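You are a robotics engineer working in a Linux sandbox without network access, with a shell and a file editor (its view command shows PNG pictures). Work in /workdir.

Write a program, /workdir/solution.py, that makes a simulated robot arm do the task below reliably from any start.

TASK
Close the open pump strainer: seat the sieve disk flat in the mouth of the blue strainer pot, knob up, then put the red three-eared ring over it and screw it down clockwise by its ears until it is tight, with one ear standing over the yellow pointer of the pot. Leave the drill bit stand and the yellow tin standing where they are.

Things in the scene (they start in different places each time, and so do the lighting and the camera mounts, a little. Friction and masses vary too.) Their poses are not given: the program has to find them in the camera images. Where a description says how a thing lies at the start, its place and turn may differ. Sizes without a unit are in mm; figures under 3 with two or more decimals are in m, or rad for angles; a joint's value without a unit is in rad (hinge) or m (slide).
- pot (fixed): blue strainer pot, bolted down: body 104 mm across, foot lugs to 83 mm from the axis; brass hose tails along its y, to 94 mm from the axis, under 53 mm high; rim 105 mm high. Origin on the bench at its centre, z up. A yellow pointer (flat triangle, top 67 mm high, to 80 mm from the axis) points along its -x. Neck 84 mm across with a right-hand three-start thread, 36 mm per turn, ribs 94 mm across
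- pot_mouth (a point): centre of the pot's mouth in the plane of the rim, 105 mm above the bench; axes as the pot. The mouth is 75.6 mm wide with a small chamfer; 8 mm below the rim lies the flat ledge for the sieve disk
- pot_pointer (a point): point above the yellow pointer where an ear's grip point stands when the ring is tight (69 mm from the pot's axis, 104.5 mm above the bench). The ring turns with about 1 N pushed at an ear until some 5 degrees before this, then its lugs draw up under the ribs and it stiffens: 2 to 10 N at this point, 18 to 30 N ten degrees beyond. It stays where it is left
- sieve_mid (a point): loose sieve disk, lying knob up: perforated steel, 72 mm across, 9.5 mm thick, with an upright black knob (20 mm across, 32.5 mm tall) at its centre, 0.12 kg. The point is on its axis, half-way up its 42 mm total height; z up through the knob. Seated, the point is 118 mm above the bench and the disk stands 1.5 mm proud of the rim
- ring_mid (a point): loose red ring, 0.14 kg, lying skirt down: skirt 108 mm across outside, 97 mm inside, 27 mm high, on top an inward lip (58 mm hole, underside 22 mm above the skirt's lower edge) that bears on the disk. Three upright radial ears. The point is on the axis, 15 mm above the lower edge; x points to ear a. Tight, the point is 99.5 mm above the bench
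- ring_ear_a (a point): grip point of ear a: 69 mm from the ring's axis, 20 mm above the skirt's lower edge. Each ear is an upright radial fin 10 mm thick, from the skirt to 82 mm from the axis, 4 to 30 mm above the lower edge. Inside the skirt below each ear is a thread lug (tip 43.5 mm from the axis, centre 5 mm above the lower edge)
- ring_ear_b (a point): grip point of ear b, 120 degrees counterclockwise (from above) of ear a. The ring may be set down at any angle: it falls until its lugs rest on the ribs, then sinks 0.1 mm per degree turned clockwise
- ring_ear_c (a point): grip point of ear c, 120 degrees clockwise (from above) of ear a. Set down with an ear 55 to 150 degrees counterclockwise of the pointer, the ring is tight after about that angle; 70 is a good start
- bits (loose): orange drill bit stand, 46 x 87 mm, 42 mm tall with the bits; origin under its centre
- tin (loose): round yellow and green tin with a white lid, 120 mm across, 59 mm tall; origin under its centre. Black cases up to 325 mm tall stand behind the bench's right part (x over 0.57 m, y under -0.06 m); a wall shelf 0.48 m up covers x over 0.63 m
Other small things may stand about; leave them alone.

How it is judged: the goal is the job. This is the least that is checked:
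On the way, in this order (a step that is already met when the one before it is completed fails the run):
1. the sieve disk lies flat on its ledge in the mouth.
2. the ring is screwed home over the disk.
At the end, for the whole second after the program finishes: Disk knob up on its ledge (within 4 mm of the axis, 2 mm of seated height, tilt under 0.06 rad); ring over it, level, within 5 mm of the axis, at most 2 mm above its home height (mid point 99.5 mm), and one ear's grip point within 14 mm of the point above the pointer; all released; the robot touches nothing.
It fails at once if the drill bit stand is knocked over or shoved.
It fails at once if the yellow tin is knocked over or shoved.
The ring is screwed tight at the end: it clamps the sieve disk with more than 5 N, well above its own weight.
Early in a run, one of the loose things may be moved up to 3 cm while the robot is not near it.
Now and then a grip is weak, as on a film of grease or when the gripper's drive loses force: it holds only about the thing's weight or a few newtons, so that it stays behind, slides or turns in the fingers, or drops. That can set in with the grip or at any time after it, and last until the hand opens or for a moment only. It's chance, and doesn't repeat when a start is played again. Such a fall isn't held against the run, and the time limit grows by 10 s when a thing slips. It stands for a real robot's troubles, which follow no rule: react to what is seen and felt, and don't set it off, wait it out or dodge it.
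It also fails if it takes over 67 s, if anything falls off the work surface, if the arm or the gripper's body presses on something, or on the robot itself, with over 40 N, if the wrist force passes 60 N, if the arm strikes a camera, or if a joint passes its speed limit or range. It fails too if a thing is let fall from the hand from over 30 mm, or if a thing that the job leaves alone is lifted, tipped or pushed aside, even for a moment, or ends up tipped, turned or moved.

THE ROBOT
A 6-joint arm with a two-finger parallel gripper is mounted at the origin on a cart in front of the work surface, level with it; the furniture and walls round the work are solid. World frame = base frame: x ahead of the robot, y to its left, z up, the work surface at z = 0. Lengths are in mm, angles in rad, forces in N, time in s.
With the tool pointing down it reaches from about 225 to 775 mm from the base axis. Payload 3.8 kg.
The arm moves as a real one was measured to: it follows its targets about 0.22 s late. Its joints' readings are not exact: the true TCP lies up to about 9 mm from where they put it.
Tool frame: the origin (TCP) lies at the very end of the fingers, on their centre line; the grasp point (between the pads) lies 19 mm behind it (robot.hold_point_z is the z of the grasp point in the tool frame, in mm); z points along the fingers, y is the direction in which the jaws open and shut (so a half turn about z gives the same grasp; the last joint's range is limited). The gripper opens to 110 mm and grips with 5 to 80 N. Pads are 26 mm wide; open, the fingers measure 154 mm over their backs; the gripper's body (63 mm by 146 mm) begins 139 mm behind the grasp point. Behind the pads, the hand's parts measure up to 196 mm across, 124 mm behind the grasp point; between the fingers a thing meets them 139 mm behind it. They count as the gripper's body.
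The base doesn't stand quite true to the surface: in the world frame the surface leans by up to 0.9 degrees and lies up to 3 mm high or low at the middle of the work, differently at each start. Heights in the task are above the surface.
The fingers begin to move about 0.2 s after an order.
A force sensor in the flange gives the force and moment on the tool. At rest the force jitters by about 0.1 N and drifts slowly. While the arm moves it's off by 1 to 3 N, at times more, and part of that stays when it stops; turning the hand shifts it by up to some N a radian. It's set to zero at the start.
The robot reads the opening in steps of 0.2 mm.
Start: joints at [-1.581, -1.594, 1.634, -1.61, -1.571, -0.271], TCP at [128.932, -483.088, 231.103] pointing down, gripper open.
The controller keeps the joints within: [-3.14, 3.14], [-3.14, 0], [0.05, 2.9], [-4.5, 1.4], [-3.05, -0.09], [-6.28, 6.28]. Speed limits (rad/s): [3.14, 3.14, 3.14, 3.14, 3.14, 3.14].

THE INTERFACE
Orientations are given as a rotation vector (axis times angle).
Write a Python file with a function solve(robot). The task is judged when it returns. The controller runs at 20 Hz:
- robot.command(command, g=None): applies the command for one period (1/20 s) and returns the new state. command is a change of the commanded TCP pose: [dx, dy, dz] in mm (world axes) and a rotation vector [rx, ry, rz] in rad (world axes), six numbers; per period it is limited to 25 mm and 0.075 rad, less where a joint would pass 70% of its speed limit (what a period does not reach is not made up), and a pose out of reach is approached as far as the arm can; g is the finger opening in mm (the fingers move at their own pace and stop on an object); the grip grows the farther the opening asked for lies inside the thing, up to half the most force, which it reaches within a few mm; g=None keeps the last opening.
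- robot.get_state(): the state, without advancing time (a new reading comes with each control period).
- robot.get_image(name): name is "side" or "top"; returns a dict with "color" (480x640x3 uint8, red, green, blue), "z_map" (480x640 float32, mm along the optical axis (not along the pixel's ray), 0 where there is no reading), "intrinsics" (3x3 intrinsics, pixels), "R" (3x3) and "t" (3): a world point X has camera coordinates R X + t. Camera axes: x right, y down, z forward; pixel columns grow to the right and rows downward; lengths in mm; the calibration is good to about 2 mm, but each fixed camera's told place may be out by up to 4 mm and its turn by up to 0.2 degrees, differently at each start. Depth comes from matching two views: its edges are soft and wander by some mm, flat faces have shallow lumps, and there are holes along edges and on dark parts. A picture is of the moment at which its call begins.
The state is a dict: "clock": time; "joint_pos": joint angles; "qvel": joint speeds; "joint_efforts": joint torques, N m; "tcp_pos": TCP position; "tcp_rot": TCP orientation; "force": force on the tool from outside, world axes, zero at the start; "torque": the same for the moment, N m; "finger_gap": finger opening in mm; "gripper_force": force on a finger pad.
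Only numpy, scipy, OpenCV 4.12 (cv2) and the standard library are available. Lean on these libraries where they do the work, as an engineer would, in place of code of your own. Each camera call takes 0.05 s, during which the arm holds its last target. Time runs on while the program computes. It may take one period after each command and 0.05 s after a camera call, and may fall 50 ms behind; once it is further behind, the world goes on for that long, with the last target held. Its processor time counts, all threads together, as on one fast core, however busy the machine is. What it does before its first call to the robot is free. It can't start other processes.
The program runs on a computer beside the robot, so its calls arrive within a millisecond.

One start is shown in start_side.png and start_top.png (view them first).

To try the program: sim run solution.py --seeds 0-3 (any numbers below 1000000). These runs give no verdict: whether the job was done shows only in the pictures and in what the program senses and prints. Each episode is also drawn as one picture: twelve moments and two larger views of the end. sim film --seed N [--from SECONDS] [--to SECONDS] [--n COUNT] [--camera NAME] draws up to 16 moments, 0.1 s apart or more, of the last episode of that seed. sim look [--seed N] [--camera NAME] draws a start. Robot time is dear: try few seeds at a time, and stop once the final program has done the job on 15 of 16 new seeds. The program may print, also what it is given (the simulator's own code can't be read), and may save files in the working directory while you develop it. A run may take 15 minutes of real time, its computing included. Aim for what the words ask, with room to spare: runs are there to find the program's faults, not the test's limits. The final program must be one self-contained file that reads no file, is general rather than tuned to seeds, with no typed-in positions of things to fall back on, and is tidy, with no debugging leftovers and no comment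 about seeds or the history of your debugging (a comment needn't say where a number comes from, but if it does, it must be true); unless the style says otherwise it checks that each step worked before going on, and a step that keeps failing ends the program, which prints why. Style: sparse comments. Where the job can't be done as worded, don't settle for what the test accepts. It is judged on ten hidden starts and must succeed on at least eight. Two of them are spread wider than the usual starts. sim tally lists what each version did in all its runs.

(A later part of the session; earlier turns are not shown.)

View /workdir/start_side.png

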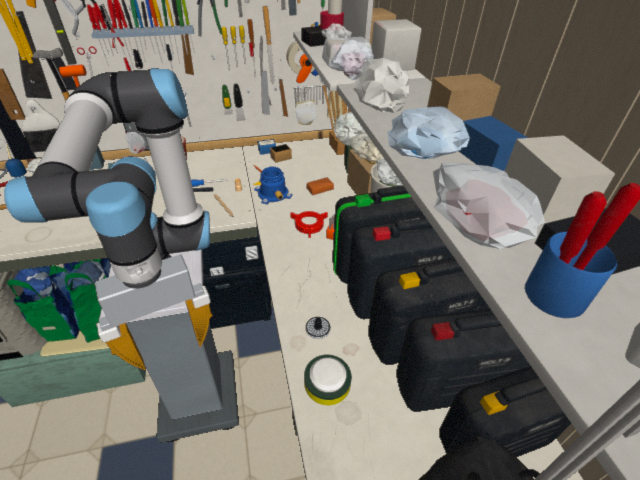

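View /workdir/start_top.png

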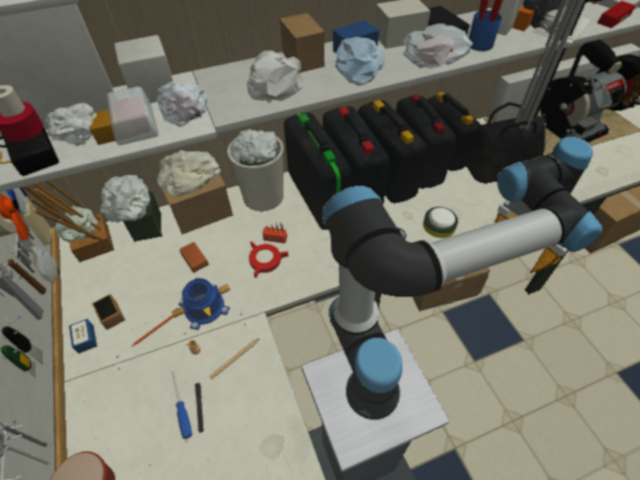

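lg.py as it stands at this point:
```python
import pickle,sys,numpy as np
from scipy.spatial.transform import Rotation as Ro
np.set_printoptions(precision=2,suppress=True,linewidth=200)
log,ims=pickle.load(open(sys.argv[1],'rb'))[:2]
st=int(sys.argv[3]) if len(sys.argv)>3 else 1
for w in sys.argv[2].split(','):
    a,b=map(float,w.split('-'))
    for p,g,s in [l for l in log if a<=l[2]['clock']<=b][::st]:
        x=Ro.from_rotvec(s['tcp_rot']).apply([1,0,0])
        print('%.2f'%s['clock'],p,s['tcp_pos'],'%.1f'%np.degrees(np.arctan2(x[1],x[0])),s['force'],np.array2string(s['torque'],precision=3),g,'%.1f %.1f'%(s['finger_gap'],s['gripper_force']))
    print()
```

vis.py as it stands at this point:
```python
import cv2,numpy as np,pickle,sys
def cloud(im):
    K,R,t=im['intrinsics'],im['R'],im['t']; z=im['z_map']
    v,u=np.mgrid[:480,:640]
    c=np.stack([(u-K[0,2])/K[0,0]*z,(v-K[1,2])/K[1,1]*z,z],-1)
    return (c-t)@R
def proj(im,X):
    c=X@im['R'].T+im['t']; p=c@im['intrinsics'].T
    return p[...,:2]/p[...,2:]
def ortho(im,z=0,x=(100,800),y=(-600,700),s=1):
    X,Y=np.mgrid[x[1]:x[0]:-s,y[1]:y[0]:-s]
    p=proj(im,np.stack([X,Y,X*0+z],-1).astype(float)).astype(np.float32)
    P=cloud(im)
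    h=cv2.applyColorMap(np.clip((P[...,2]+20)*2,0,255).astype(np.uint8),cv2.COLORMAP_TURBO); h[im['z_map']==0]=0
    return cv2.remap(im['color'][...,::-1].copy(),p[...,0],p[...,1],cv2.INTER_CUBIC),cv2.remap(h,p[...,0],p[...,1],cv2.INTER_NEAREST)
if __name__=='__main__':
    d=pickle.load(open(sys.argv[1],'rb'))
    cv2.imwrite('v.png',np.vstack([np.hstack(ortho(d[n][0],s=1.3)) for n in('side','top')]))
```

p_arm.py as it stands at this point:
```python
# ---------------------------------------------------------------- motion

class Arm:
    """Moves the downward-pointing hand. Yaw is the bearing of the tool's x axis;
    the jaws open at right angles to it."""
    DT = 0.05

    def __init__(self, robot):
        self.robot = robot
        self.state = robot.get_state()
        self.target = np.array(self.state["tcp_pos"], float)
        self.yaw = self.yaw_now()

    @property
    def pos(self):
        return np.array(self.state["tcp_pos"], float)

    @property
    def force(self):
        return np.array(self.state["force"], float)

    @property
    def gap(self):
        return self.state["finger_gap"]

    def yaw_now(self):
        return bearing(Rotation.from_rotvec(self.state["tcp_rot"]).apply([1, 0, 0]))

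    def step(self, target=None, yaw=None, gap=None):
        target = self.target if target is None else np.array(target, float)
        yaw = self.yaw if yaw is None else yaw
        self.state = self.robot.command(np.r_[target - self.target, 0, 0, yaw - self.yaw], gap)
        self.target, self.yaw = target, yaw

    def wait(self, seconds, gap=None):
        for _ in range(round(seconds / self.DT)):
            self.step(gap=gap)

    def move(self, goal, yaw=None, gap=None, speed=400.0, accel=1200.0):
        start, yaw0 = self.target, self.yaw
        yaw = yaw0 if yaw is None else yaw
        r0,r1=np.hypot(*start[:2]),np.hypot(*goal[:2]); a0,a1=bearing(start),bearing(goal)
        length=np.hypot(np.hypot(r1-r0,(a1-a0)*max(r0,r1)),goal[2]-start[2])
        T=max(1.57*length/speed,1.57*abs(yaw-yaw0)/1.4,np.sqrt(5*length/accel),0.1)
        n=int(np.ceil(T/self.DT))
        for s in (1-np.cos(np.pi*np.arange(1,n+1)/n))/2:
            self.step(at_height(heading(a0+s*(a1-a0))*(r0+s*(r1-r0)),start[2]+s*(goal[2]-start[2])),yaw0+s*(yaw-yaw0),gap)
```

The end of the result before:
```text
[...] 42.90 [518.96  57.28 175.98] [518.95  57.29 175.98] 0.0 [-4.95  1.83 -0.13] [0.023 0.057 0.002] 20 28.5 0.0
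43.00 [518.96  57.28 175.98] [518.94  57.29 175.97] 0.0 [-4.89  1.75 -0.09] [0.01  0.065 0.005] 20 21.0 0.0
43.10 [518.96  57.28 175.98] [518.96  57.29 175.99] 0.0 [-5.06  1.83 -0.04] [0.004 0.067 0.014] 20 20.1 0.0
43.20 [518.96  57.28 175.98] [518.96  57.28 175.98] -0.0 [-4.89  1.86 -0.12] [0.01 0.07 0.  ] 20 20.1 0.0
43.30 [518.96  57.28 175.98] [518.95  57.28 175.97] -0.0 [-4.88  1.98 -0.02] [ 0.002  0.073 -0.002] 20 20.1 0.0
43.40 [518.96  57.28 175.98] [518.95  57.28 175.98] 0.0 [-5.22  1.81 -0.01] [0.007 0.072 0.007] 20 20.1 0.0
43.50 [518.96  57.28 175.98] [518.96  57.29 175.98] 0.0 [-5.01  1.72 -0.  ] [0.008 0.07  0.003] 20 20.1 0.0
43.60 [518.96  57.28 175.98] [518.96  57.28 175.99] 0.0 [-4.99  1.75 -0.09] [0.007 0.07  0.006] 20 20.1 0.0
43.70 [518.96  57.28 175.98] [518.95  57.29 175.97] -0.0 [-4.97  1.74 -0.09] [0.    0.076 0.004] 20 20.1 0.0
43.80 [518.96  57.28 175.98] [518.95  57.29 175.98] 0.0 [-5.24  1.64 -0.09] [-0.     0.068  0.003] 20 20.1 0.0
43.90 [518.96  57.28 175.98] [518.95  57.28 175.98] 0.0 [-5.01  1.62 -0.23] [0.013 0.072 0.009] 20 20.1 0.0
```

```bash
cd /workdir; cat > p_arm.py <<'E'
# ---------------------------------------------------------------- motion

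class Arm:
    """Moves the downward-pointing hand. Yaw is the bearing of the tool's x axis;
    the jaws open at right angles to it."""
    DT = 0.05
    LEVER = 0.32                               # force sensor to fingertips, m
    STIFFNESS = np.array([3.5, 3.5, 9.0])      # N per mm of measured travel

    def __init__(self, robot):
        self.robot = robot
        self.state = robot.get_state()
        self.target = self.pos
        self.yaw = self.measured_yaw % (2 * np.pi)

    @property
    def pos(self):
        return np.array(self.state["tcp_pos"], float)

    @property
    def measured_yaw(self):
        return bearing(Rotation.from_rotvec(self.state["tcp_rot"]).apply([1, 0, 0]))

    @property
    def gap(self):
        return self.state["finger_gap"]

    @property
    def load(self):
        """Force at the fingertips. Sideways, the moment gives it with far less noise."""
        mx, my, _ = self.state["torque"]
        return np.array([-my / self.LEVER, mx / self.LEVER, self.state["force"][2]])

    def step(self, target=None, yaw=None, gap=None):
        target = self.target if target is None else np.array(target, float)
        yaw = self.yaw if yaw is None else yaw
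        self.state = self.robot.command(np.r_[target - self.target, 0, 0, yaw - self.yaw], gap)
        self.target, self.yaw = target, yaw

    def mean_load(self, periods=3):
        loads = []
        for _ in range(periods):
            self.step()
            loads.append(self.load)
        return np.mean(loads, axis=0)

    def settle(self, within=0.6):
        for _ in range(20):
            if (np.linalg.norm(self.pos - self.target) < within
                    and abs(wrap(self.measured_yaw - self.yaw)) < 0.015 * within):
                return
            self.step()

    def move(self, *waypoints, yaw=None, gap=None, speed=450.0, within=0.6):
        """Follows the waypoints with rounded corners, turning evenly on the way."""
        path = np.array([self.target, *waypoints], float)
        turn = 0.0 if yaw is None else yaw - self.yaw
        along = np.r_[0, np.cumsum(np.linalg.norm(np.diff(path, axis=0), axis=1) + 1e-6)]
        knots = np.c_[path, self.yaw + turn * along / along[-1]]
        poses = np.array([np.interp(np.linspace(0, along[-1], 100), along, k) for k in knots.T]).T
        base = np.diff(np.unwrap(bearing(poses.T)))
        spans = np.maximum(np.abs(base - turn / 99) / 1.9,
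                           max(along[-1] / speed, abs(turn) / 1.45) / 99)
        times = np.r_[0, np.cumsum(spans)]
        ramp = int(np.clip(np.sqrt(along[-1]) / 2.2 + 6 * abs(turn), 1, 6))
        ticks = np.arange(2 - ramp, np.ceil(times[-1] / self.DT) + ramp) * self.DT
        for pose in np.array([np.convolve(np.interp(ticks, times, k), np.ones(ramp) / ramp, "valid")
                              for k in poses.T]).T:
            self.step(pose[:3], pose[3], gap)
        if within:
            self.settle(within)

    def fingers(self, gap):
        """Sets the opening, waits until the fingers stand still and returns the opening."""
        for period in range(30):
            before = self.gap
            self.step(gap=gap)
            if abs(self.gap - gap) < 0.9 or (period >= 6 and abs(self.gap - before) < 0.3):
                break
        return self.gap

    def feel(self, direction, distance, speed, threshold, zero=None):
        """Advances until something resists, eases off and returns the point of first touch,
        or None if there was nothing within the distance."""
        zero = self.mean_load(2) if zero is None else zero
        start, travelled = self.target, 0.0
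        for _ in range(int(distance / speed / self.DT) + 7):
            travelled = min(travelled + speed * self.DT, distance)
            self.step(start + travelled * direction)
            push = (zero - self.load) @ direction
            if push > threshold:
                touch = self.pos - push * direction / self.STIFFNESS
                touch = start + ((touch - start) @ direction) * direction
                self.step(touch - 0.2 * speed * direction)
                self.step(touch - 0.5 * direction)
                return touch
        return None


E
cat > p_task.py <<'E'
# ---------------------------------------------------------------- the job

def headroom(tcp, yaw):
    """Clearance of the gripper's body from the cases and of the wrist from the shelf."""
    edge = np.array([(x, y, 0) for x in (-32, 0, 32) for y in np.linspace(-75, 75, 7)])
    x, y, _ = (edge @ yawed(yaw).T + tcp).T
    dx, dy = CASES_X - x, y - CASES_Y
    cases = np.where((dx > 0) & (dy > 0), np.hypot(dx, dy), np.maximum(dx, dy))
    return min(cases.min(), SHELF_X - 60 - tcp[0])


class Job:
    """Places are in the arm's own readings unless they come straight from a camera."""

    def __init__(self, robot):
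        self.robot = robot
        self.arm = Arm(robot)
        self.benches = {}
        views = self.look()
        self.pot_seen, self.pointer = find_pot(views)
        self.slope = np.mean([v.bench[:2] for v in views], axis=0)
        level = np.mean([v.bench @ at_height(self.pot_seen, 1.0) for v in views])
        self.pot = at_height(self.pot_seen, level)

    def look(self, cameras=("side", "top")):
        views = [View(self.robot.get_image(name), self.benches.get(name)) for name in cameras]
        self.benches.update({name: view.bench for name, view in zip(cameras, views)})
        return views

    def on_bench(self, seen):
        """The arm's reading for a place on the bench that a camera gave."""
        away = (seen - self.pot_seen)[:2]
        return self.pot + np.r_[away, away @ self.slope]

    def travel(self, goal, yaw=None, gap=None, within=1.5):
        """Goes to the goal, passing over the pot and all that stands on the bench."""
        arm = self.arm
        level = max(self.pot[2] + TRAVEL_Z, goal[2])
        if arm.target[2] < level - 1:
            arm.move(at_height(arm.target, level), within=None)
        arm.move(at_height(goal, level), yaw=yaw, gap=gap, within=None)
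        arm.move(goal, within=within)

    def attempt(self, what, action, tries):
        for count in range(tries):
            try:
                return action(count)
            except Failure as why:
                print(f"{what}: {why}")
        raise Failure(f"{what} failed {tries} times")

    def run(self):
        arm = self.arm
        swing = np.linspace(bearing(arm.target), min(bearing(self.pot), -0.5), 4)[1:]
        arm.move(*[at_height(480 * heading(a), arm.target[2] - 30) for a in swing],
                 self.pot + [-RIM_R, 0, TRAVEL_Z], yaw=np.pi, gap=0, within=None)
        self.attempt("finding the mouth", self.feel_pot, 3)
        self.attempt("seating the sieve", self.seat_sieve, 5)
        self.attempt("screwing on the ring", self.fit_ring, 5)

    # The pot

    def feel_pot(self, count):
        """Touches the rim for its height, then the wall of the mouth on four sides."""
        arm = self.arm
        spot = self.pot + [(-RIM_R, RIM_R, -RIM_R - 8)[count], 0, RIM_Z + 14]
        arm.move(at_height(spot, max(arm.target[2], spot[2])), spot, speed=200)
        touch = arm.feel(-UP, 28, 20, 2.5)
        if touch is None:
            arm.move(spot)
            raise Failure("the fingers missed the rim")
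        rim = touch[2]
        centre = at_height(self.pot, rim - 4.5)
        arm.move(touch + 4 * UP, within=None)
        arm.move(at_height(centre, rim + 4), within=2)
        if arm.feel(-UP, 8.5, 25, 4.0) is not None:
            arm.move(at_height(centre, spot[2]))
            raise Failure("the mouth is not as deep as it should be")
        zero = arm.load
        for axis, play in zip(np.eye(3), MOUTH_PLAY):
            arm.move(centre + (play - 16) * axis, speed=120, within=None)
            first = arm.feel(axis, 32, 30, 1.2, zero)
            second = None
            if first is not None:
                arm.move(first - (2 * play - 14) * axis, speed=120, within=None)
                second = arm.feel(-axis, 22, 30, 1.2, zero)
            if second is None:
                arm.move(at_height(arm.target, spot[2]))
                raise Failure("the wall of the mouth was not felt")
            centre = (first + second) / 2
            span = (first - second) @ axis
            dbg('span', span, centre)
        arm.move(centre + 3 * UP, within=None)
        if abs(span - 2 * play) > 4:
            arm.move(at_height(centre, spot[2]))
            raise Failure(f"the mouth's width is off by {span - 2 * play:.1f} mm")
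        dbg('pot', self.pot, '->', at_height(centre, rim - RIM_Z), 'pointer', np.degrees(self.pointer))
        self.pot = at_height(centre, rim - RIM_Z)

    # The sieve

    def seat_sieve(self, count):
        if count == 0 or self.knob_height() is None:
            self.place_sieve(self.pick_sieve())
        else:
            self.centre_sieve()
        knob = self.knob_height()
        dbg('knob', knob)
        if knob is None:
            raise Failure("it is not in the pot")
        if abs(knob) > 2.0:
            raise Failure(f"its knob stands {knob:.1f} mm too high")

    def see_sieve(self):
        seen, match = find_sieve(self.look(["side"])[0])
        dbg('sieve', seen, match)
        if match < 0.8:
            raise Failure("it is not to be seen lying flat on the bench")
        return self.on_bench(seen)

    def pick_sieve(self):
        """Two grips at right angles centre the knob. Returns how far above the disk's
        underside the fingertips are."""
        arm = self.arm
        self.travel(self.pot + TRAVEL_Z * UP, np.pi, within=30)
        self.travel(self.see_sieve() + 85 * UP, np.pi, KNOB_OPEN, within=8)
        sieve = self.see_sieve()
        arm.move(sieve + 75 * UP, within=None)
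        arm.move(sieve + 52 * UP, within=3)
        arm.move(sieve + 22 * UP, speed=120, within=1.5)
        if abs(arm.fingers(2 * KNOB_R - 2) - 2 * KNOB_R) > 1.5:
            arm.fingers(KNOB_OPEN)
            raise Failure("the fingers did not find the knob")
        if sieve[0] > CASES_X - 85:
            arm.move(arm.target - [sieve[0] - (CASES_X - 85), 0, 0], speed=80)
        arm.fingers(40)
        arm.move(arm.target, yaw=1.5 * np.pi, within=5)
        touch = arm.feel(-UP, 24, 20, 2.5)
        if touch is None:
            raise Failure("the disk was not felt under the fingers")
        dbg('disk top', touch[2] - sieve[2])
        arm.move(touch + 3 * UP, within=1.5)
        if abs(arm.fingers(0) - 2 * KNOB_R) > 1.5:
            arm.fingers(KNOB_OPEN)
            raise Failure("the fingers did not close on the knob")
        return DISK_H + 3

    def check_held(self, width):
        if abs(self.arm.gap - width) > 2:
            self.arm.fingers(width + 20)
            raise Failure("it slipped out of the fingers")

    def place_sieve(self, hang):
        arm = self.arm
        level = self.pot[2] + RIM_Z + hang + 30
        arm.move(at_height(arm.target, level), yaw=np.pi, within=None)
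        self.check_held(2 * KNOB_R)
        arm.move(at_height(self.pot, level), speed=350)
        self.check_held(2 * KNOB_R)
        touch = arm.feel(-UP, 45, 22, 3.0)
        dbg('seat', None if touch is None else touch[2] - self.pot[2] - hang, arm.gap)
        arm.fingers(KNOB_OPEN)

    def knob_height(self):
        """How far the knob's top is above its seated height; None if it isn't in the pot."""
        arm = self.arm
        seated = self.pot + (SEAT_Z + SIEVE_H) * UP
        self.travel(seated + 16 * UP, np.pi, within=None)
        arm.fingers(0)
        touch = arm.feel(-UP, 22, 20, 2.5)
        return None if touch is None else touch[2] - seated[2]

    def centre_sieve(self):
        """Squeezes the knob onto the pot's axis from two sides, so that the disk drops in."""
        arm = self.arm
        arm.move(self.pot + TRAVEL_Z * UP, gap=70)
        arm.move(self.pot + (RIM_Z + 22) * UP, speed=60)
        for yaw in (np.pi, 1.5 * np.pi):
            arm.move(arm.target, yaw=yaw)
            arm.fingers(2 * KNOB_R + 1)
            arm.fingers(50)

    # The ring

    def fit_ring(self, count):
        start = self.set_down_bearing()
        self.pick_ring(start)
        self.place_ring(start)
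        self.tighten(start)

    def set_down_bearing(self):
        """Of the three alike places for the held ear, the one with most room for the turn."""
        def room(start):
            sweep = start - np.linspace(0, SET_DOWN + 0.2, 8)
            clear = min(headroom(self.pot + EAR_R * heading(a), a) for a in sweep)
            return min(clear, 40) - 5 * abs(wrap(start - SET_DOWN / 2 - np.pi))
        return max(self.pointer + SET_DOWN + THIRD * np.arange(3), key=room)

    def see_ring(self):
        views = self.look()
        seen, ear, overlap = find_ring(views)
        dbg('ring', seen, np.degrees(ear), overlap)
        if overlap < 0.55:
            raise Failure("it is not to be seen lying flat on the bench")
        return views, seen, ear

    def choose_ear(self, views, seen, ear, start):
        """The ear with room round it that needs the least turning."""
        things = np.vstack([v.points[v.in_work & (v.height > 14) & (v.height < 110)] for v in views])
        things = things[np.linalg.norm((things - seen)[:, :2], axis=1) > 95]

        def merit(angle):
            spot = seen + 80 * heading(angle)
            distances = np.sort(np.r_[np.linalg.norm((things - spot)[:, :2], axis=1), [99] * 9])
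            clear = min(distances[8], np.linalg.norm(spot - self.pot_seen) - 70,
                        headroom(self.on_bench(spot), angle) + 50)
            dbg('  ear', np.degrees(angle), clear)
            return min(clear, 65) - 4 * abs(wrap(start - angle))
        return max(ear + THIRD * np.arange(3), key=merit)

    def pick_ring(self, start):
        """Straddles an ear, slides in until the fingers meet the skirt, grips and lifts."""
        arm = self.arm
        self.travel(at_height(arm.target, self.pot[2] + TRAVEL_Z), within=10)
        views, seen, ear = self.see_ring()
        ear = self.choose_ear(views, seen, ear, start)
        yaw = arm.yaw + wrap(ear - arm.yaw, np.pi)
        yaw += np.pi * (yaw + wrap(start - ear) < 0) - np.pi * (yaw + wrap(start - ear) > 7)
        self.travel(self.on_bench(seen) + 78 * heading(ear) + 85 * UP, yaw, EAR_OPEN, within=8)
        _, seen, again = self.see_ring()
        change = wrap(again - ear, THIRD)
        ear, yaw = ear + change, yaw + change
        spot = self.on_bench(seen) + 78 * heading(ear)
        arm.move(spot + 70 * UP, yaw=yaw, within=None)
        arm.move(spot + 38 * UP, within=2)
        touch = arm.feel(-UP, 50, 25, 2.5)
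        dbg('bench', None if touch is None else touch[2] - spot[2])
        if touch is None or touch[2] > spot[2] + 15:
            raise Failure("the fingers did not reach the bench beside the ear")
        arm.move(touch + TIP_OVER_SKIRT * UP, within=None)
        arm.fingers(EAR_T + 1)
        arm.settle()
        zero = arm.mean_load()
        skirt = arm.feel(-heading(ear), 26, 20, 0.25, zero)
        if skirt is None:
            arm.fingers(EAR_OPEN)
            raise Failure("the skirt was not felt")
        dbg('skirt after', np.linalg.norm((skirt - spot)[:2]))
        arm.move(skirt - 3.5 * heading(ear), within=0.4)
        if abs(arm.fingers(0) - EAR_T) > 1.5:
            arm.fingers(EAR_OPEN)
            raise Failure("the fingers did not close on the ear")
        self.ring_spot, self.ear_from_yaw = arm.target, ear - yaw
        arm.move(arm.target + 20 * UP, speed=100, within=0.3)
        dbg('lifted', arm.mean_load() - zero, (arm.load - zero) @ heading(ear), arm.gap, arm.state['gripper_force'])

    def place_ring(self, start):
        arm = self.arm
        yaw = arm.yaw + wrap(start - arm.yaw - self.ear_from_yaw)
        spot = self.pot + HOLD_R * heading(start) + TIP_OVER_SKIRT * UP
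        self.travel(spot + 155 * UP, yaw)
        self.check_held(EAR_T)
        self.look()
        arm.move(spot + 118 * UP, speed=100)
        touch = arm.feel(-UP, 38, 18, 3.0)
        dbg('ring down', None if touch is None else touch[2] - spot[2], arm.gap)
        arm.settle()
        arm.fingers(EAR_T + 4)

    def tighten(self, start):
        """Pushes the ear round until the thread draws up."""
        arm = self.arm
        yaw, level = arm.yaw, self.pot[2] + RING_HOME_Z + 9

        def go(turned):
            arm.step(at_height(self.pot + (EAR_R + 1) * heading(start - turned), level), yaw - turned)

        arm.move(at_height(self.pot + (EAR_R + 1) * heading(start), level), speed=40)
        zero = arm.mean_load()
        turned = 0.0
        while turned < SET_DOWN + 0.6:
            now = wrap(yaw - arm.measured_yaw)
            push = (arm.load - zero) @ heading(start - now + np.pi / 2)
            if push > 2.5: dbg('  turn', np.degrees(now - SET_DOWN), push, arm.gap)
            if push > TIGHT_FORCE:
                break
            turned += arm.DT * (0.6 if turned < SET_DOWN - 0.1 and push < 4 else 0.15)
            go(turned)
        go(now - 0.03)
        arm.fingers(EAR_OPEN)
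        arm.move(arm.target + 60 * UP)
        arm.move(arm.target + [-100,0,60])
        fit = RingFit(self.look(), self.pot_seen + RING_HOME_Z * UP).level(self.pot_seen + RING_HOME_Z * UP)
        dbg('final', fit[0] - self.pot_seen, np.degrees(wrap(fit[1] - self.pointer, THIRD)), fit[2])


def solve(robot):
    try:
        Job(robot).run()
    except Failure as why:
        print(f"stopped: {why}")
    else:
        print("done: the sieve is seated and the ring is tight")
E
python3 - <<'E'
h=open('p_head.py').read()
h=h.replace("UP = np","""CASES_X, CASES_Y, SHELF_X = 570.0, -60.0, 630.0
RIM_R = 40.5
MOUTH_PLAY = (26.2, 31.4)       # free travel of the shut fingers from the mouth's centre: x, y
TRAVEL_Z = 160.0
KNOB_OPEN, EAR_OPEN = 54.0, 36.0
TIP_OVER_SKIRT = 4.0            # fingertips above the lower edge of the held ring
HOLD_R = 66.8                   # TCP to the ring's axis with the fingers against the skirt
SET_DOWN = np.radians(75)
TIGHT_FORCE = 12.0
UP = np""")
open('p_head.py','w').write(h)
E
cat >> p_log.py <<'E'

_R=None
def dbg(*a):
    np.set_printoptions(precision=2,suppress=True)
    print('%.2f'%_R.get_state()['clock'],*[('%.2f'%x if isinstance(x,float) else x) for x in a])
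_solve=solve
def solve(robot):
    global _R
    _R=Rec(robot)
    try: _solve(_R)
    finally: _R.save()
E
cat > mk.sh <<'E'
cat p_head.py p_vision.py p_arm.py p_task.py p_log.py $1 > exp.py
E
sh mk.sh; sim run exp.py --seeds 1
```

```text
seed 1: ran (42.68 s, 0.88 s of it while the program computed)
  peaks (forces smoothed over 0.04 s; joint_speed as a share of its limit): {'wrist_N': 15.1, 'joint_speed': 0.6}
  printed:
    7.55 span 51.49 [520.15  57.3   93.93]
    10.00 span 61.59 [520.15  57.25  93.93]
    10.15 pot [518.87  57.3   -4.27] -> [520.15  57.25  -6.57] pointer 228.00
    10.69 sieve [ 474.71 -318.32    0.  ] 0.97371626
    12.50 sieve [ 476.17 -315.91    0.  ] 0.84639114
    16.85 disk top 12.94
    seating the sieve: the fingers did not close on the knob
    22.38 sieve [ 478.17 -324.02    0.  ] 0.97529465
    24.23 sieve [ 479.74 -321.68    0.  ] 0.7923962
    seating the sieve: it is not to be seen lying flat on the bench
    28.13 sieve [ 478.17 -323.97    0.  ] 0.9758884
    29.98 sieve [ 479.74 -321.68    0.  ] 0.793566
    seating the sieve: it is not to be seen lying flat on the bench
    33.83 sieve [ 478.17 -324.04    0.  ] 0.9760462
    35.70 sieve [ 479.71 -321.81    0.  ] 0.79225266
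    seating the sieve: it is not to be seen lying flat on the bench
    39.55 sieve [ 478.21 -324.03    0.  ] 0.97559464
    41.38 sieve [ 479.58 -322.09    0.  ] 0.79367816
    seating the sieve: it is not to be seen lying flat on the bench
    stopped: seating the sieve failed 5 times
    /workdir/data/r3089_9910.pkl
seed 1 drawn, picture: /workdir/pics/film_5_1.png
1 run
```

```bash
cd /workdir; python3 lg.py data/r3089_9910.pkl 13.4-14.8,16.5-18.4 2; cat > im.py <<'E'
import pickle,sys,numpy as np,cv2
from vis import proj
log,ims=pickle.load(open(sys.argv[1],'rb'))[:2]
c=np.array(eval(sys.argv[2]),float); a,b=map(float,sys.argv[3].split('-')); h=int(sys.argv[4]) if len(sys.argv)>4 else 45
t=[]
for n,ck,im in ims:
    if a<=ck<=b:
        u,v=proj(im,c); p=cv2.getRectSubPix(im['color'][...,::-1].copy(),(2*h,2*h),(u,v)); p=cv2.resize(p,(450,450),interpolation=cv2.INTER_CUBIC)
        cv2.putText(p,'%s %.1f'%(n,ck),(5,20),0,.7,(0,255,0),2); t.append(p)
while len(t)>4 and len(t)%4: t.append(t[0]*0)
cv2.imwrite('v.png',np.vstack([np.hstack(t[i:i+4]) for i in range(0,len(t),4)]))
E
python3 im.py data/r3089_9910.pkl 476,-320,30 10-25
```

View /workdir/v.png

```text
13.40 [ 477.45 -315.96   16.16] [ 477.49 -316.01   25.95] 180.0 [ 1.12  3.49 -0.3 ] [ 0.03   0.033 -0.054] None 53.9 0.0
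13.50 [ 477.45 -315.96   16.16] [ 477.43 -315.96   20.41] 180.0 [0.85 4.06 0.12] [ 0.025  0.022 -0.075] None 53.9 0.0
13.60 [ 477.45 -315.96   16.16] [ 477.4  -315.91   17.87] 180.0 [ 1.18  3.61 -0.02] [ 0.029  0.016 -0.065] None 53.9 0.0
13.70 [ 477.45 -315.96   16.16] [ 477.42 -315.92   16.84] -180.0 [ 1.1   3.89 -0.17] [ 0.027  0.016 -0.073] 18.0 53.9 0.0
13.80 [ 477.45 -315.96   16.16] [ 477.44 -315.95   16.44] -180.0 [1.34 4.01 0.06] [ 0.028  0.009 -0.071] 18.0 53.9 0.0
13.90 [ 477.45 -315.96   16.16] [ 477.44 -315.96   16.28] -180.0 [1.23 4.21 0.04] [ 0.027  0.021 -0.077] 18.0 44.8 0.0
14.00 [ 477.45 -315.96   16.16] [ 477.45 -315.89   16.19] -180.0 [1.28 5.17 0.5 ] [ 0.458  0.023 -0.087] 18.0 21.9 0.8
14.10 [ 477.45 -315.96   16.16] [ 477.45 -315.88   16.15] -180.0 [0.92 4.8  0.33] [ 0.221  0.033 -0.074] 18.0 18.6 3.8
14.20 [ 477.45 -315.96   16.16] [ 477.46 -315.87   16.15] -180.0 [1.21 4.81 0.33] [ 0.241  0.043 -0.08 ] 40 18.2 5.3
14.30 [ 477.45 -315.96   16.16] [ 477.45 -315.86   16.15] -180.0 [1.22 4.73 0.44] [ 0.25   0.051 -0.078] 40 18.0 5.5
14.40 [ 477.45 -315.96   16.16] [ 477.46 -315.95   16.17] -180.0 [1.16 4.13 0.17] [ 0.026  0.026 -0.074] 40 35.5 0.0
14.50 [ 477.45 -315.96   16.16] [ 477.45 -315.95   16.17] -180.0 [1.07 4.24 0.02] [ 0.028  0.022 -0.065] 40 39.4 0.0
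14.60 [ 477.45 -315.96   16.16] [ 477.46 -315.97   16.17] -179.9 [1.26 4.18 0.04] [ 0.026  0.022 -0.076] None 40.0 0.0
14.70 [ 477.45 -315.96   16.16] [ 477.45 -315.95   16.16] -179.1 [1.58 4.03 0.25] [ 0.03   0.021 -0.081] None 40.0 0.0
14.80 [ 477.45 -315.96   16.16] [ 477.45 -315.96   16.17] -176.4 [1.38 4.   0.22] [ 0.034  0.024 -0.087] None 40.0 0.0

16.50 [ 477.45 -315.96    7.16] [ 477.45 -315.96   11.17] -90.0 [-3.13  5.55  0.22] [ 0.03   0.04  -0.074] None 40.0 0.0
16.60 [ 477.45 -315.96    5.16] [ 477.47 -315.96    9.24] -90.0 [-3.08  5.76  0.22] [ 0.022  0.036 -0.073] None 40.0 0.0
16.70 [ 477.45 -315.96    3.16] [ 477.45 -315.97    7.26] -90.0 [-3.28  5.68  0.45] [ 0.032  0.046 -0.074] None 40.0 0.0
16.80 [ 477.45 -315.96   11.11] [ 477.64 -316.17    5.74] -90.0 [-6.53  9.23 16.2 ] [ 1.228  1.347 -0.11 ] None 40.0 8.0
16.90 [ 477.45 -315.96   10.11] [ 477.59 -316.09    6.5 ] -90.0 [-4.15  6.96  4.61] [ 0.5    0.575 -0.097] None 40.0 2.2
17.00 [ 477.45 -315.96   10.11] [ 477.48 -315.97    7.76] -90.0 [-3.12  5.63  0.25] [ 0.037  0.04  -0.069] None 40.0 0.0
17.10 [ 477.45 -315.96   10.11] [ 477.49 -315.99    9.04] -90.0 [-3.06  5.83 -0.03] [ 0.032  0.042 -0.077] None 40.0 0.0
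17.20 [ 477.45 -315.96   10.11] [ 477.48 -315.99    9.67] -90.0 [-2.96  5.86 -0.22] [ 0.035  0.039 -0.077] 0 40.0 0.0
17.30 [ 477.45 -315.96   10.11] [ 477.48 -315.99    9.94] -90.0 [-3.22  5.96 -0.16] [ 0.03   0.037 -0.067] 0 40.0 0.0
17.40 [ 477.45 -315.96   10.11] [ 477.45 -315.98   10.04] -90.0 [-3.33  4.84  0.48] [-0.115  0.144 -0.08 ] 0 16.7 40.2
17.50 [ 477.45 -315.96   10.11] [ 477.46 -315.96   10.07] -90.0 [-2.69  5.54 -0.66] [-0.038 -0.043 -0.062] 54.0 16.7 40.0
17.60 [ 477.45 -315.96   10.11] [ 477.46 -315.97   10.09] -90.0 [-2.74  5.52 -0.2 ] [ 0.009  0.012 -0.08 ] 54.0 15.3 40.1
17.70 [ 477.45 -315.96   10.11] [ 477.46 -315.95   10.1 ] -90.0 [-2.93  5.89 -0.2 ] [ 0.038  0.043 -0.071] 54.0 24.4 0.0
17.80 [ 477.45 -315.96   10.11] [ 477.46 -315.95   10.11] -90.0 [-3.24  5.83 -0.21] [ 0.041  0.039 -0.086] 54.0 49.3 0.0
17.90 [ 477.45 -315.96   10.11] [ 477.46 -315.97   10.12] -90.0 [-3.    5.86 -0.3 ] [ 0.04   0.035 -0.075] 54.0 53.4 0.0
18.00 [ 477.45 -315.96   23.61] [ 477.39 -315.88   10.41] -90.0 [-2.98  5.83 -0.59] [ 0.034  0.031 -0.07 ] None 53.9 0.0
18.10 [ 477.45 -315.96   55.11] [ 477.19 -315.7    15.65] -90.0 [-2.19  5.64 -2.07] [ 0.047  0.04  -0.063] None 53.9 0.0
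18.20 [ 477.45 -315.96  100.11] [ 477.34 -315.87   32.47] -90.0 [-2.33  5.82 -2.17] [ 0.059  0.048 -0.07 ] None 53.9 0.0
18.30 [ 477.45 -315.96  134.94] [ 478.11 -316.66   62.49] -90.0 [-2.44  6.59 -1.23] [ 0.035  0.04  -0.07 ] None 53.9 0.0
18.40 [ 477.45 -315.96  151.77] [ 478.83 -317.43   97.17] -90.0 [-1.59  4.82  0.37] [ 0.022  0.026 -0.068] None 53.9 0.0
```

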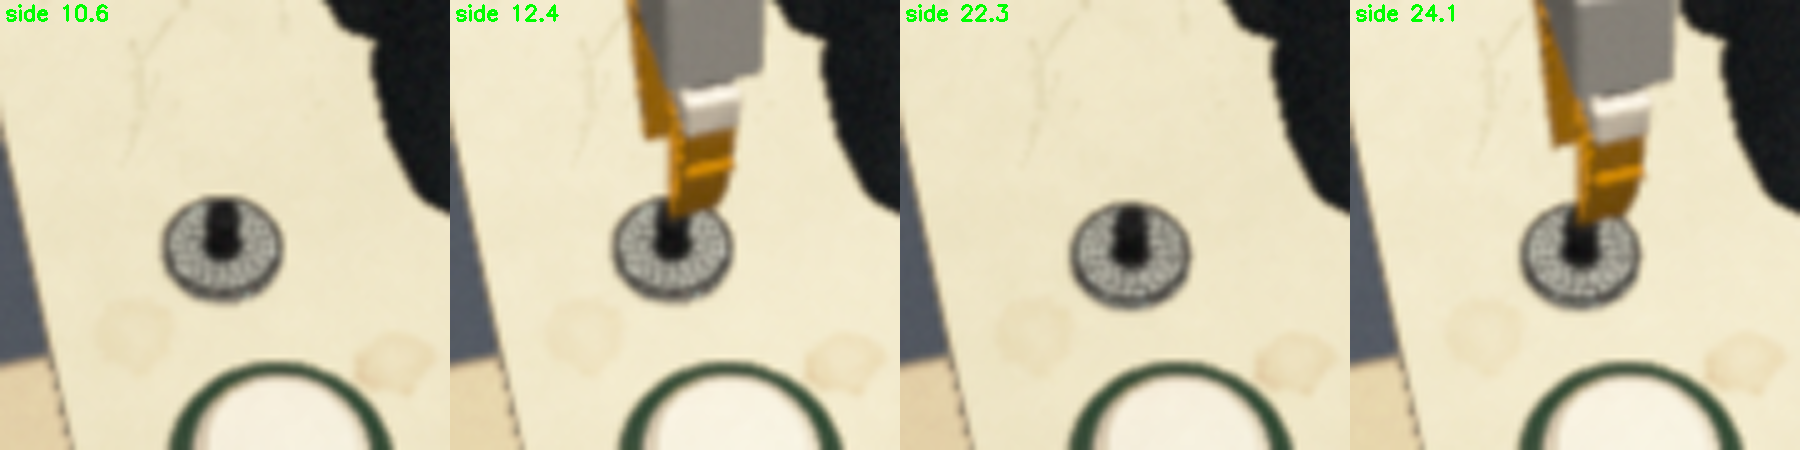

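```bash
cd /workdir; python3 - <<'E'
s=open('p_task.py').read()
s=s.replace("self.see_sieve() + 85 * UP","self.see_sieve() + 115 * UP").replace("        arm.move(sieve + 75 * UP, within=None)\n        arm.move(sieve + 52 * UP, within=3)\n        arm.move(sieve + 22 * UP, speed=120, within=1.5)","        arm.move(sieve + 85 * UP, sieve + 52 * UP, within=8)\n        arm.move(sieve + 24 * UP, speed=120, within=3)")
s=s.replace("if abs(arm.fingers(2 * KNOB_R - 2) - 2 * KNOB_R) > 1.5:\n            arm.fingers(KNOB_OPEN)\n            raise Failure(\"the fingers did not find the knob\")","self.grip(2 * KNOB_R, 2 * KNOB_R - 4)")
s=s.replace("if abs(arm.fingers(0) - 2 * KNOB_R) > 1.5:\n            arm.fingers(KNOB_OPEN)\n            raise Failure(\"the fingers did not close on the knob\")","self.grip(2 * KNOB_R)")
s=s.replace("if abs(arm.fingers(0) - EAR_T) > 1.5:\n            arm.fingers(EAR_OPEN)\n            raise Failure(\"the fingers did not close on the ear\")","self.grip(EAR_T)")
s=s.replace('''    def check_held(self, width):
        if abs(self.arm.gap - width) > 2:
''','''    def grip(self, width, gap=0.0):
        self.arm.fingers(gap)
        dbg('grip', self.arm.gap, self.arm.state['gripper_force'])
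        self.check_held(width)

    def check_held(self, width):
        if not width - 6 < self.arm.gap < width + 2 or self.arm.state["gripper_force"] < 0.3:
''').replace("it slipped out of the fingers","it is not in the fingers")
open('p_task.py','w').write(s)
E
sh mk.sh; sim run exp.py --seeds 1
```

```text
seed 1: ran (64.16 s, 0.21 s of it while the program computed)
  peaks (forces smoothed over 0.04 s; joint_speed as a share of its limit): {'wrist_N': 18.64, 'joint_speed': 0.46}
  printed:
    7.52 span 51.45 [520.16  57.3   93.88]
    9.97 span 61.51 [520.16  57.25  93.88]
    10.12 pot [518.87  57.3   -4.27] -> [520.16  57.25  -6.62] pointer 228.00
    10.59 sieve [ 474.69 -318.2     0.  ] 0.9742508
    12.26 sieve [ 474.71 -318.21    0.  ] 0.9732261
    13.81 grip 16.74 29.77
    16.66 disk top 12.96
    17.26 grip 16.74 39.99
    22.46 seat 101.23 16.74
    24.86 knob 3.01
    seating the sieve: its knob stands 3.0 mm too high
    34.36 knob 2.99
    seating the sieve: its knob stands 3.0 mm too high
    43.86 knob 3.02
    seating the sieve: its knob stands 3.0 mm too high
    53.36 knob 2.96
    seating the sieve: its knob stands 3.0 mm too high
    62.86 knob 2.91
    seating the sieve: its knob stands 2.9 mm too high
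    stopped: seating the sieve failed 5 times
    /workdir/data/r3089_9910.pkl
seed 1 drawn, picture: /workdir/pics/film_6_1.png
1 run
```

```bash
cd /workdir; python3 lg.py data/r3089_9910.pkl 3.8-6,22-22.7,24.5-25.1
```

```text
3.82 [478.37  57.3   94.73] [478.45  57.33  98.93] -180.0 [1.32 4.54 1.98] [ 0.141  0.077 -0.071] None 0.4 1.3
3.87 [478.37  57.3   93.73] [478.52  57.33  98.  ] -180.0 [0.54 5.11 3.63] [ 0.333  0.132 -0.066] None 0.4 2.6
3.92 [478.37  57.3  102.38] [478.61  57.36  97.13] -180.0 [0.21 5.01 5.93] [ 0.268  0.204 -0.068] None 0.4 3.8
3.97 [478.37  57.3   98.88] [478.55  57.35  96.91] -180.0 [0.89 4.72 5.36] [ 0.25   0.123 -0.069] None 0.4 4.2
4.02 [478.37  57.3  102.38] [478.57  57.35  97.69] -180.0 [0.68 4.55 2.72] [ 0.18   0.108 -0.073] None 0.4 3.1
4.07 [489.62  57.3  102.38] [478.48  57.35  98.42] -180.0 [0.95 4.91 0.9 ] [ 0.211  0.082 -0.062] None 0.4 2.2
4.12 [509.87  57.3  102.38] [479.25  57.35  99.36] -180.0 [-1.25  4.1   0.81] [ 0.094  0.607 -0.07 ] None 0.4 1.0
4.17 [518.87  57.3  102.38] [483.12  57.4  100.39] -180.0 [-2.25  4.44  0.21] [ 0.143  0.578 -0.077] None 0.4 0.3
4.22 [518.87  57.3  102.38] [490.47  57.33 101.37] -180.0 [0.23 3.53 0.2 ] [ 0.044  0.148 -0.065] None 0.4 0.0
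4.27 [518.87  57.3  102.38] [498.52  57.2  102.01] -180.0 [2.44 3.6  0.41] [ 0.012 -0.137 -0.065] None 0.4 0.0
4.32 [518.87  57.3  102.38] [504.99  57.16 102.24] 180.0 [ 2.51  3.56 -0.11] [ 0.016 -0.163 -0.065] None 0.4 0.0
4.37 [518.87  57.3  102.38] [509.61  57.17 102.27] 180.0 [2.07 3.58 0.93] [ 0.009 -0.116 -0.061] None 0.4 0.0
4.42 [518.87  57.3  102.38] [512.81  57.21 102.27] 180.0 [1.64 3.51 0.2 ] [ 0.02  -0.073 -0.058] None 0.4 0.0
4.47 [518.87  57.3  102.38] [514.93  57.24 102.27] 180.0 [ 1.25  3.86 -0.21] [ 0.012 -0.048 -0.061] None 0.4 0.0
4.52 [518.87  57.3  102.38] [516.35  57.26 102.35] -180.0 [1.46 3.79 0.05] [ 0.024 -0.024 -0.067] None 0.4 0.0
4.57 [518.87  57.3  102.38] [517.26  57.27 102.33] 180.0 [ 1.2   3.98 -0.11] [ 0.013  0.005 -0.055] None 0.4 0.0
4.62 [518.87  57.3  102.38] [517.83  57.27 102.33] 180.0 [0.92 3.81 0.09] [ 0.013  0.025 -0.06 ] None 0.4 0.0
4.67 [518.87  57.3  102.38] [518.21  57.29 102.34] -180.0 [ 0.79  3.67 -0.03] [ 0.017  0.026 -0.073] None 0.4 0.0
4.72 [518.87  57.3  101.13] [518.45  57.29 102.35] -180.0 [ 0.73  3.94 -0.06] [ 0.023  0.035 -0.069] None 0.4 0.0
4.77 [518.87  57.3   99.88] [518.62  57.29 102.28] -180.0 [0.77 4.2  0.16] [ 0.019  0.037 -0.07 ] None 0.4 0.0
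4.82 [518.87  57.3   98.63] [518.75  57.29 101.95] -180.0 [0.9  4.17 0.17] [ 0.022  0.035 -0.064] None 0.4 0.0
4.87 [518.87  57.3   97.38] [518.81  57.29 101.33] -180.0 [1.15 3.85 0.44] [ 0.02   0.04  -0.068] None 0.4 0.0
4.92 [518.87  57.3   96.13] [518.84  57.31 100.51] -180.0 [0.86 3.86 0.12] [ 0.009  0.044 -0.059] None 0.4 0.0
4.97 [518.87  57.3   94.88] [518.86  57.3   99.53] -180.0 [0.83 3.28 0.26] [ 0.022  0.038 -0.069] None 0.4 0.0
5.02 [518.87  57.3   93.88] [518.88  57.3   98.48] -180.0 [0.98 3.57 0.65] [ 0.018  0.041 -0.063] None 0.4 0.0
5.07 [518.87  57.3   93.88] [518.86  57.29  97.34] -180.0 [0.82 3.63 0.39] [ 0.025  0.041 -0.066] None 0.4 0.0
5.12 [518.87  57.3   93.88] [518.85  57.3   96.3 ] 180.0 [1.19 3.96 0.47] [ 0.021  0.042 -0.075] None 0.4 0.0
5.17 [518.87  57.3   93.88] [518.83  57.31  95.49] 180.0 [1.03 4.05 0.44] [ 0.027  0.054 -0.08 ] None 0.4 0.0
5.22 [518.87  57.3   93.88] [518.82  57.31  94.93] -180.0 [1.16 4.27 0.48] [ 0.025  0.043 -0.075] None 0.4 0.0
5.27 [518.87  57.3   93.88] [518.83  57.31  94.55] -180.0 [1.12 4.36 0.32] [ 0.023  0.055 -0.074] None 0.4 0.0
5.32 [518.87  57.3   93.88] [518.84  57.31  94.31] -180.0 [1.1  4.1  0.77] [ 0.013  0.044 -0.07 ] None 0.4 0.0
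5.37 [524.87  57.3   93.88] [518.85  57.31  94.15] -180.0 [0.97 4.13 0.65] [ 0.013  0.075 -0.078] None 0.4 0.0
5.42 [529.07  57.3   93.88] [519.31  57.33  94.05] -180.0 [0.4  3.92 0.15] [ 0.032  0.182 -0.072] None 0.4 0.0
5.47 [530.57  57.3   93.88] [520.9   57.32  93.99] -180.0 [0.27 3.95 0.32] [ 0.018  0.117 -0.064] None 0.4 0.0
5.52 [532.07  57.3   93.88] [523.14  57.31  93.99] -180.0 [0.86 3.92 0.64] [ 0.025  0.049 -0.072] None 0.4 0.0
5.57 [533.57  57.3   93.88] [525.47  57.28  93.99] -180.0 [1.85 4.23 0.52] [ 0.018  0.018 -0.068] None 0.4 0.0
5.62 [535.07  57.3   93.88] [527.58  57.29  93.96] -180.0 [ 0.48  4.23 -0.05] [ 0.016  0.016 -0.067] None 0.4 0.0
5.67 [536.57  57.3   93.88] [529.53  57.29  93.94] -180.0 [ 0.75  3.62 -0.1 ] [ 0.021  0.019 -0.069] None 0.4 0.0
5.72 [538.07  57.3   93.88] [531.34  57.29  93.97] -180.0 [ 0.44  3.86 -0.4 ] [ 0.014  0.028 -0.07 ] None 0.4 0.0
5.77 [539.57  57.3   93.88] [533.03  57.29  93.94] -180.0 [ 0.67  3.96 -0.01] [ 0.023  0.033 -0.054] None 0.4 0.0
5.82 [541.07  57.3   93.88] [534.65  57.29  93.91] 180.0 [ 0.58  3.8  -0.39] [ 0.016  0.04  -0.063] None 0.4 0.0
5.87 [542.57  57.3   93.88] [536.24  57.29  93.91] 180.0 [0.97 3.85 0.03] [ 0.016  0.037 -0.07 ] None 0.4 0.0
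5.92 [544.07  57.3   93.88] [537.8   57.3   93.91] -180.0 [ 0.31  4.12 -0.21] [ 0.022  0.047 -0.076] None 0.4 0.0
5.97 [545.57  57.3   93.88] [539.34  57.3   93.9 ] -180.0 [-0.05  3.97 -0.14] [ 0.021  0.044 -0.062] None 0.4 0.0

22.01 [520.16  57.25 108.98] [520.07  57.27 113.4 ] -180.0 [ 1.19  3.91 -1.36] [ 0.019  0.051 -0.062] None 16.7 40.0
22.06 [520.16  57.25 107.88] [520.08  57.26 112.3 ] -180.0 [ 1.32  3.72 -1.09] [ 0.027  0.046 -0.066] None 16.7 40.0
22.11 [520.16  57.25 106.78] [520.08  57.26 111.19] -180.0 [ 1.35  4.2  -1.  ] [ 0.021  0.05  -0.067] None 16.7 40.0
22.16 [520.16  57.25 105.68] [520.08  57.26 110.1 ] -180.0 [ 1.32  4.02 -1.04] [ 0.021  0.043 -0.068] None 16.7 40.0
22.21 [520.16  57.25 104.58] [520.08  57.26 108.99] -180.0 [ 1.32  3.84 -0.99] [ 0.023  0.046 -0.069] None 16.7 40.0
22.26 [520.16  57.25 103.48] [520.08  57.27 107.9 ] -180.0 [ 1.68  4.06 -0.77] [ 0.021  0.057 -0.066] None 16.7 40.0
22.31 [520.16  57.25 102.38] [520.07  57.27 106.79] -180.0 [2.05 3.79 0.66] [ 0.042 -0.239 -0.065] None 16.7 40.0
22.36 [520.16  57.25 101.28] [520.5   57.26 106.05] -180.0 [2.73 4.45 8.02] [ 0.247 -0.281 -0.081] None 16.7 40.0
22.41 [520.16  57.25 111.51] [520.89  57.24 105.46] -180.0 [-3.05  5.25 23.52] [ 0.512  1.66  -0.05 ] None 16.7 40.0
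22.46 [520.16  57.25 107.61] [520.83  57.26 105.64] -180.0 [ 1.02  4.48 11.16] [ 0.284  0.45  -0.081] None 16.7 40.0
22.51 [520.16  57.25 107.61] [520.52  57.26 106.21] -180.0 [0.18 3.98 4.11] [ 0.122  0.468 -0.082] 54.0 16.7 40.0
22.56 [520.16  57.25 107.61] [520.28  57.26 106.62] -180.0 [0.79 3.89 1.22] [ 0.059  0.312 -0.071] 54.0 16.7 40.0
22.61 [520.16  57.25 107.61] [520.15  57.25 106.86] -180.0 [ 0.89  4.09 -0.33] [ 0.029  0.16  -0.069] 54.0 16.7 40.0
22.66 [520.16  57.25 107.61] [520.1   57.25 107.04] -180.0 [ 1.08  3.99 -0.8 ] [ 0.031  0.046 -0.074] 54.0 16.7 40.0

24.51 [520.16  57.25 135.38] [520.17  57.24 139.49] -180.0 [1.63 4.01 0.06] [ 0.018  0.041 -0.069] None 0.4 0.0
24.56 [520.16  57.25 134.38] [520.17  57.25 138.5 ] -180.0 [1.   3.96 0.22] [ 0.016  0.045 -0.069] None 0.4 0.0
24.61 [520.16  57.25 133.38] [520.17  57.25 137.49] 180.0 [1.5  3.95 0.4 ] [ 0.016  0.04  -0.073] None 0.4 0.0
24.66 [520.16  57.25 132.38] [520.16  57.24 136.49] 180.0 [ 1.21  4.11 -0.  ] [ 0.015  0.039 -0.075] None 0.4 0.0
24.71 [520.16  57.25 131.38] [520.16  57.24 135.5 ] 180.0 [1.12 4.33 0.24] [ 0.021  0.044 -0.074] None 0.4 0.0
24.76 [520.16  57.25 130.38] [520.26  57.22 134.61] -180.0 [0.18 4.4  6.78] [ 0.07   0.469 -0.076] None 0.4 3.4
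24.81 [520.16  57.25 139.39] [520.44  57.19 134.01] -180.0 [-2.65  4.55 14.82] [ 0.153  1.398 -0.081] None 0.4 7.3
24.86 [520.16  57.25 135.89] [520.4   57.22 134.06] -180.0 [-2.54  4.13 12.42] [ 0.134  1.269 -0.078] None 0.4 6.2
24.91 [520.16  57.25 153.38] [520.32  57.24 134.79] -180.0 [-0.47  3.95  4.27] [ 0.058  0.632 -0.076] None 0.4 2.1
24.96 [520.16  57.25 153.38] [520.02  57.27 136.32] -180.0 [ 1.38  3.92 -2.78] [ 0.02   0.083 -0.07 ] None 0.4 0.0
25.01 [520.16  57.25 148.38] [520.04  57.25 140.09] 180.0 [ 1.85  3.37 -0.31] [ 0.02   0.044 -0.072] None 0.4 0.0
25.06 [520.16  57.25 148.38] [520.36  57.22 143.78] -180.0 [1.09 3.97 0.76] [ 0.015  0.006 -0.061] 0 0.4 0.0
```

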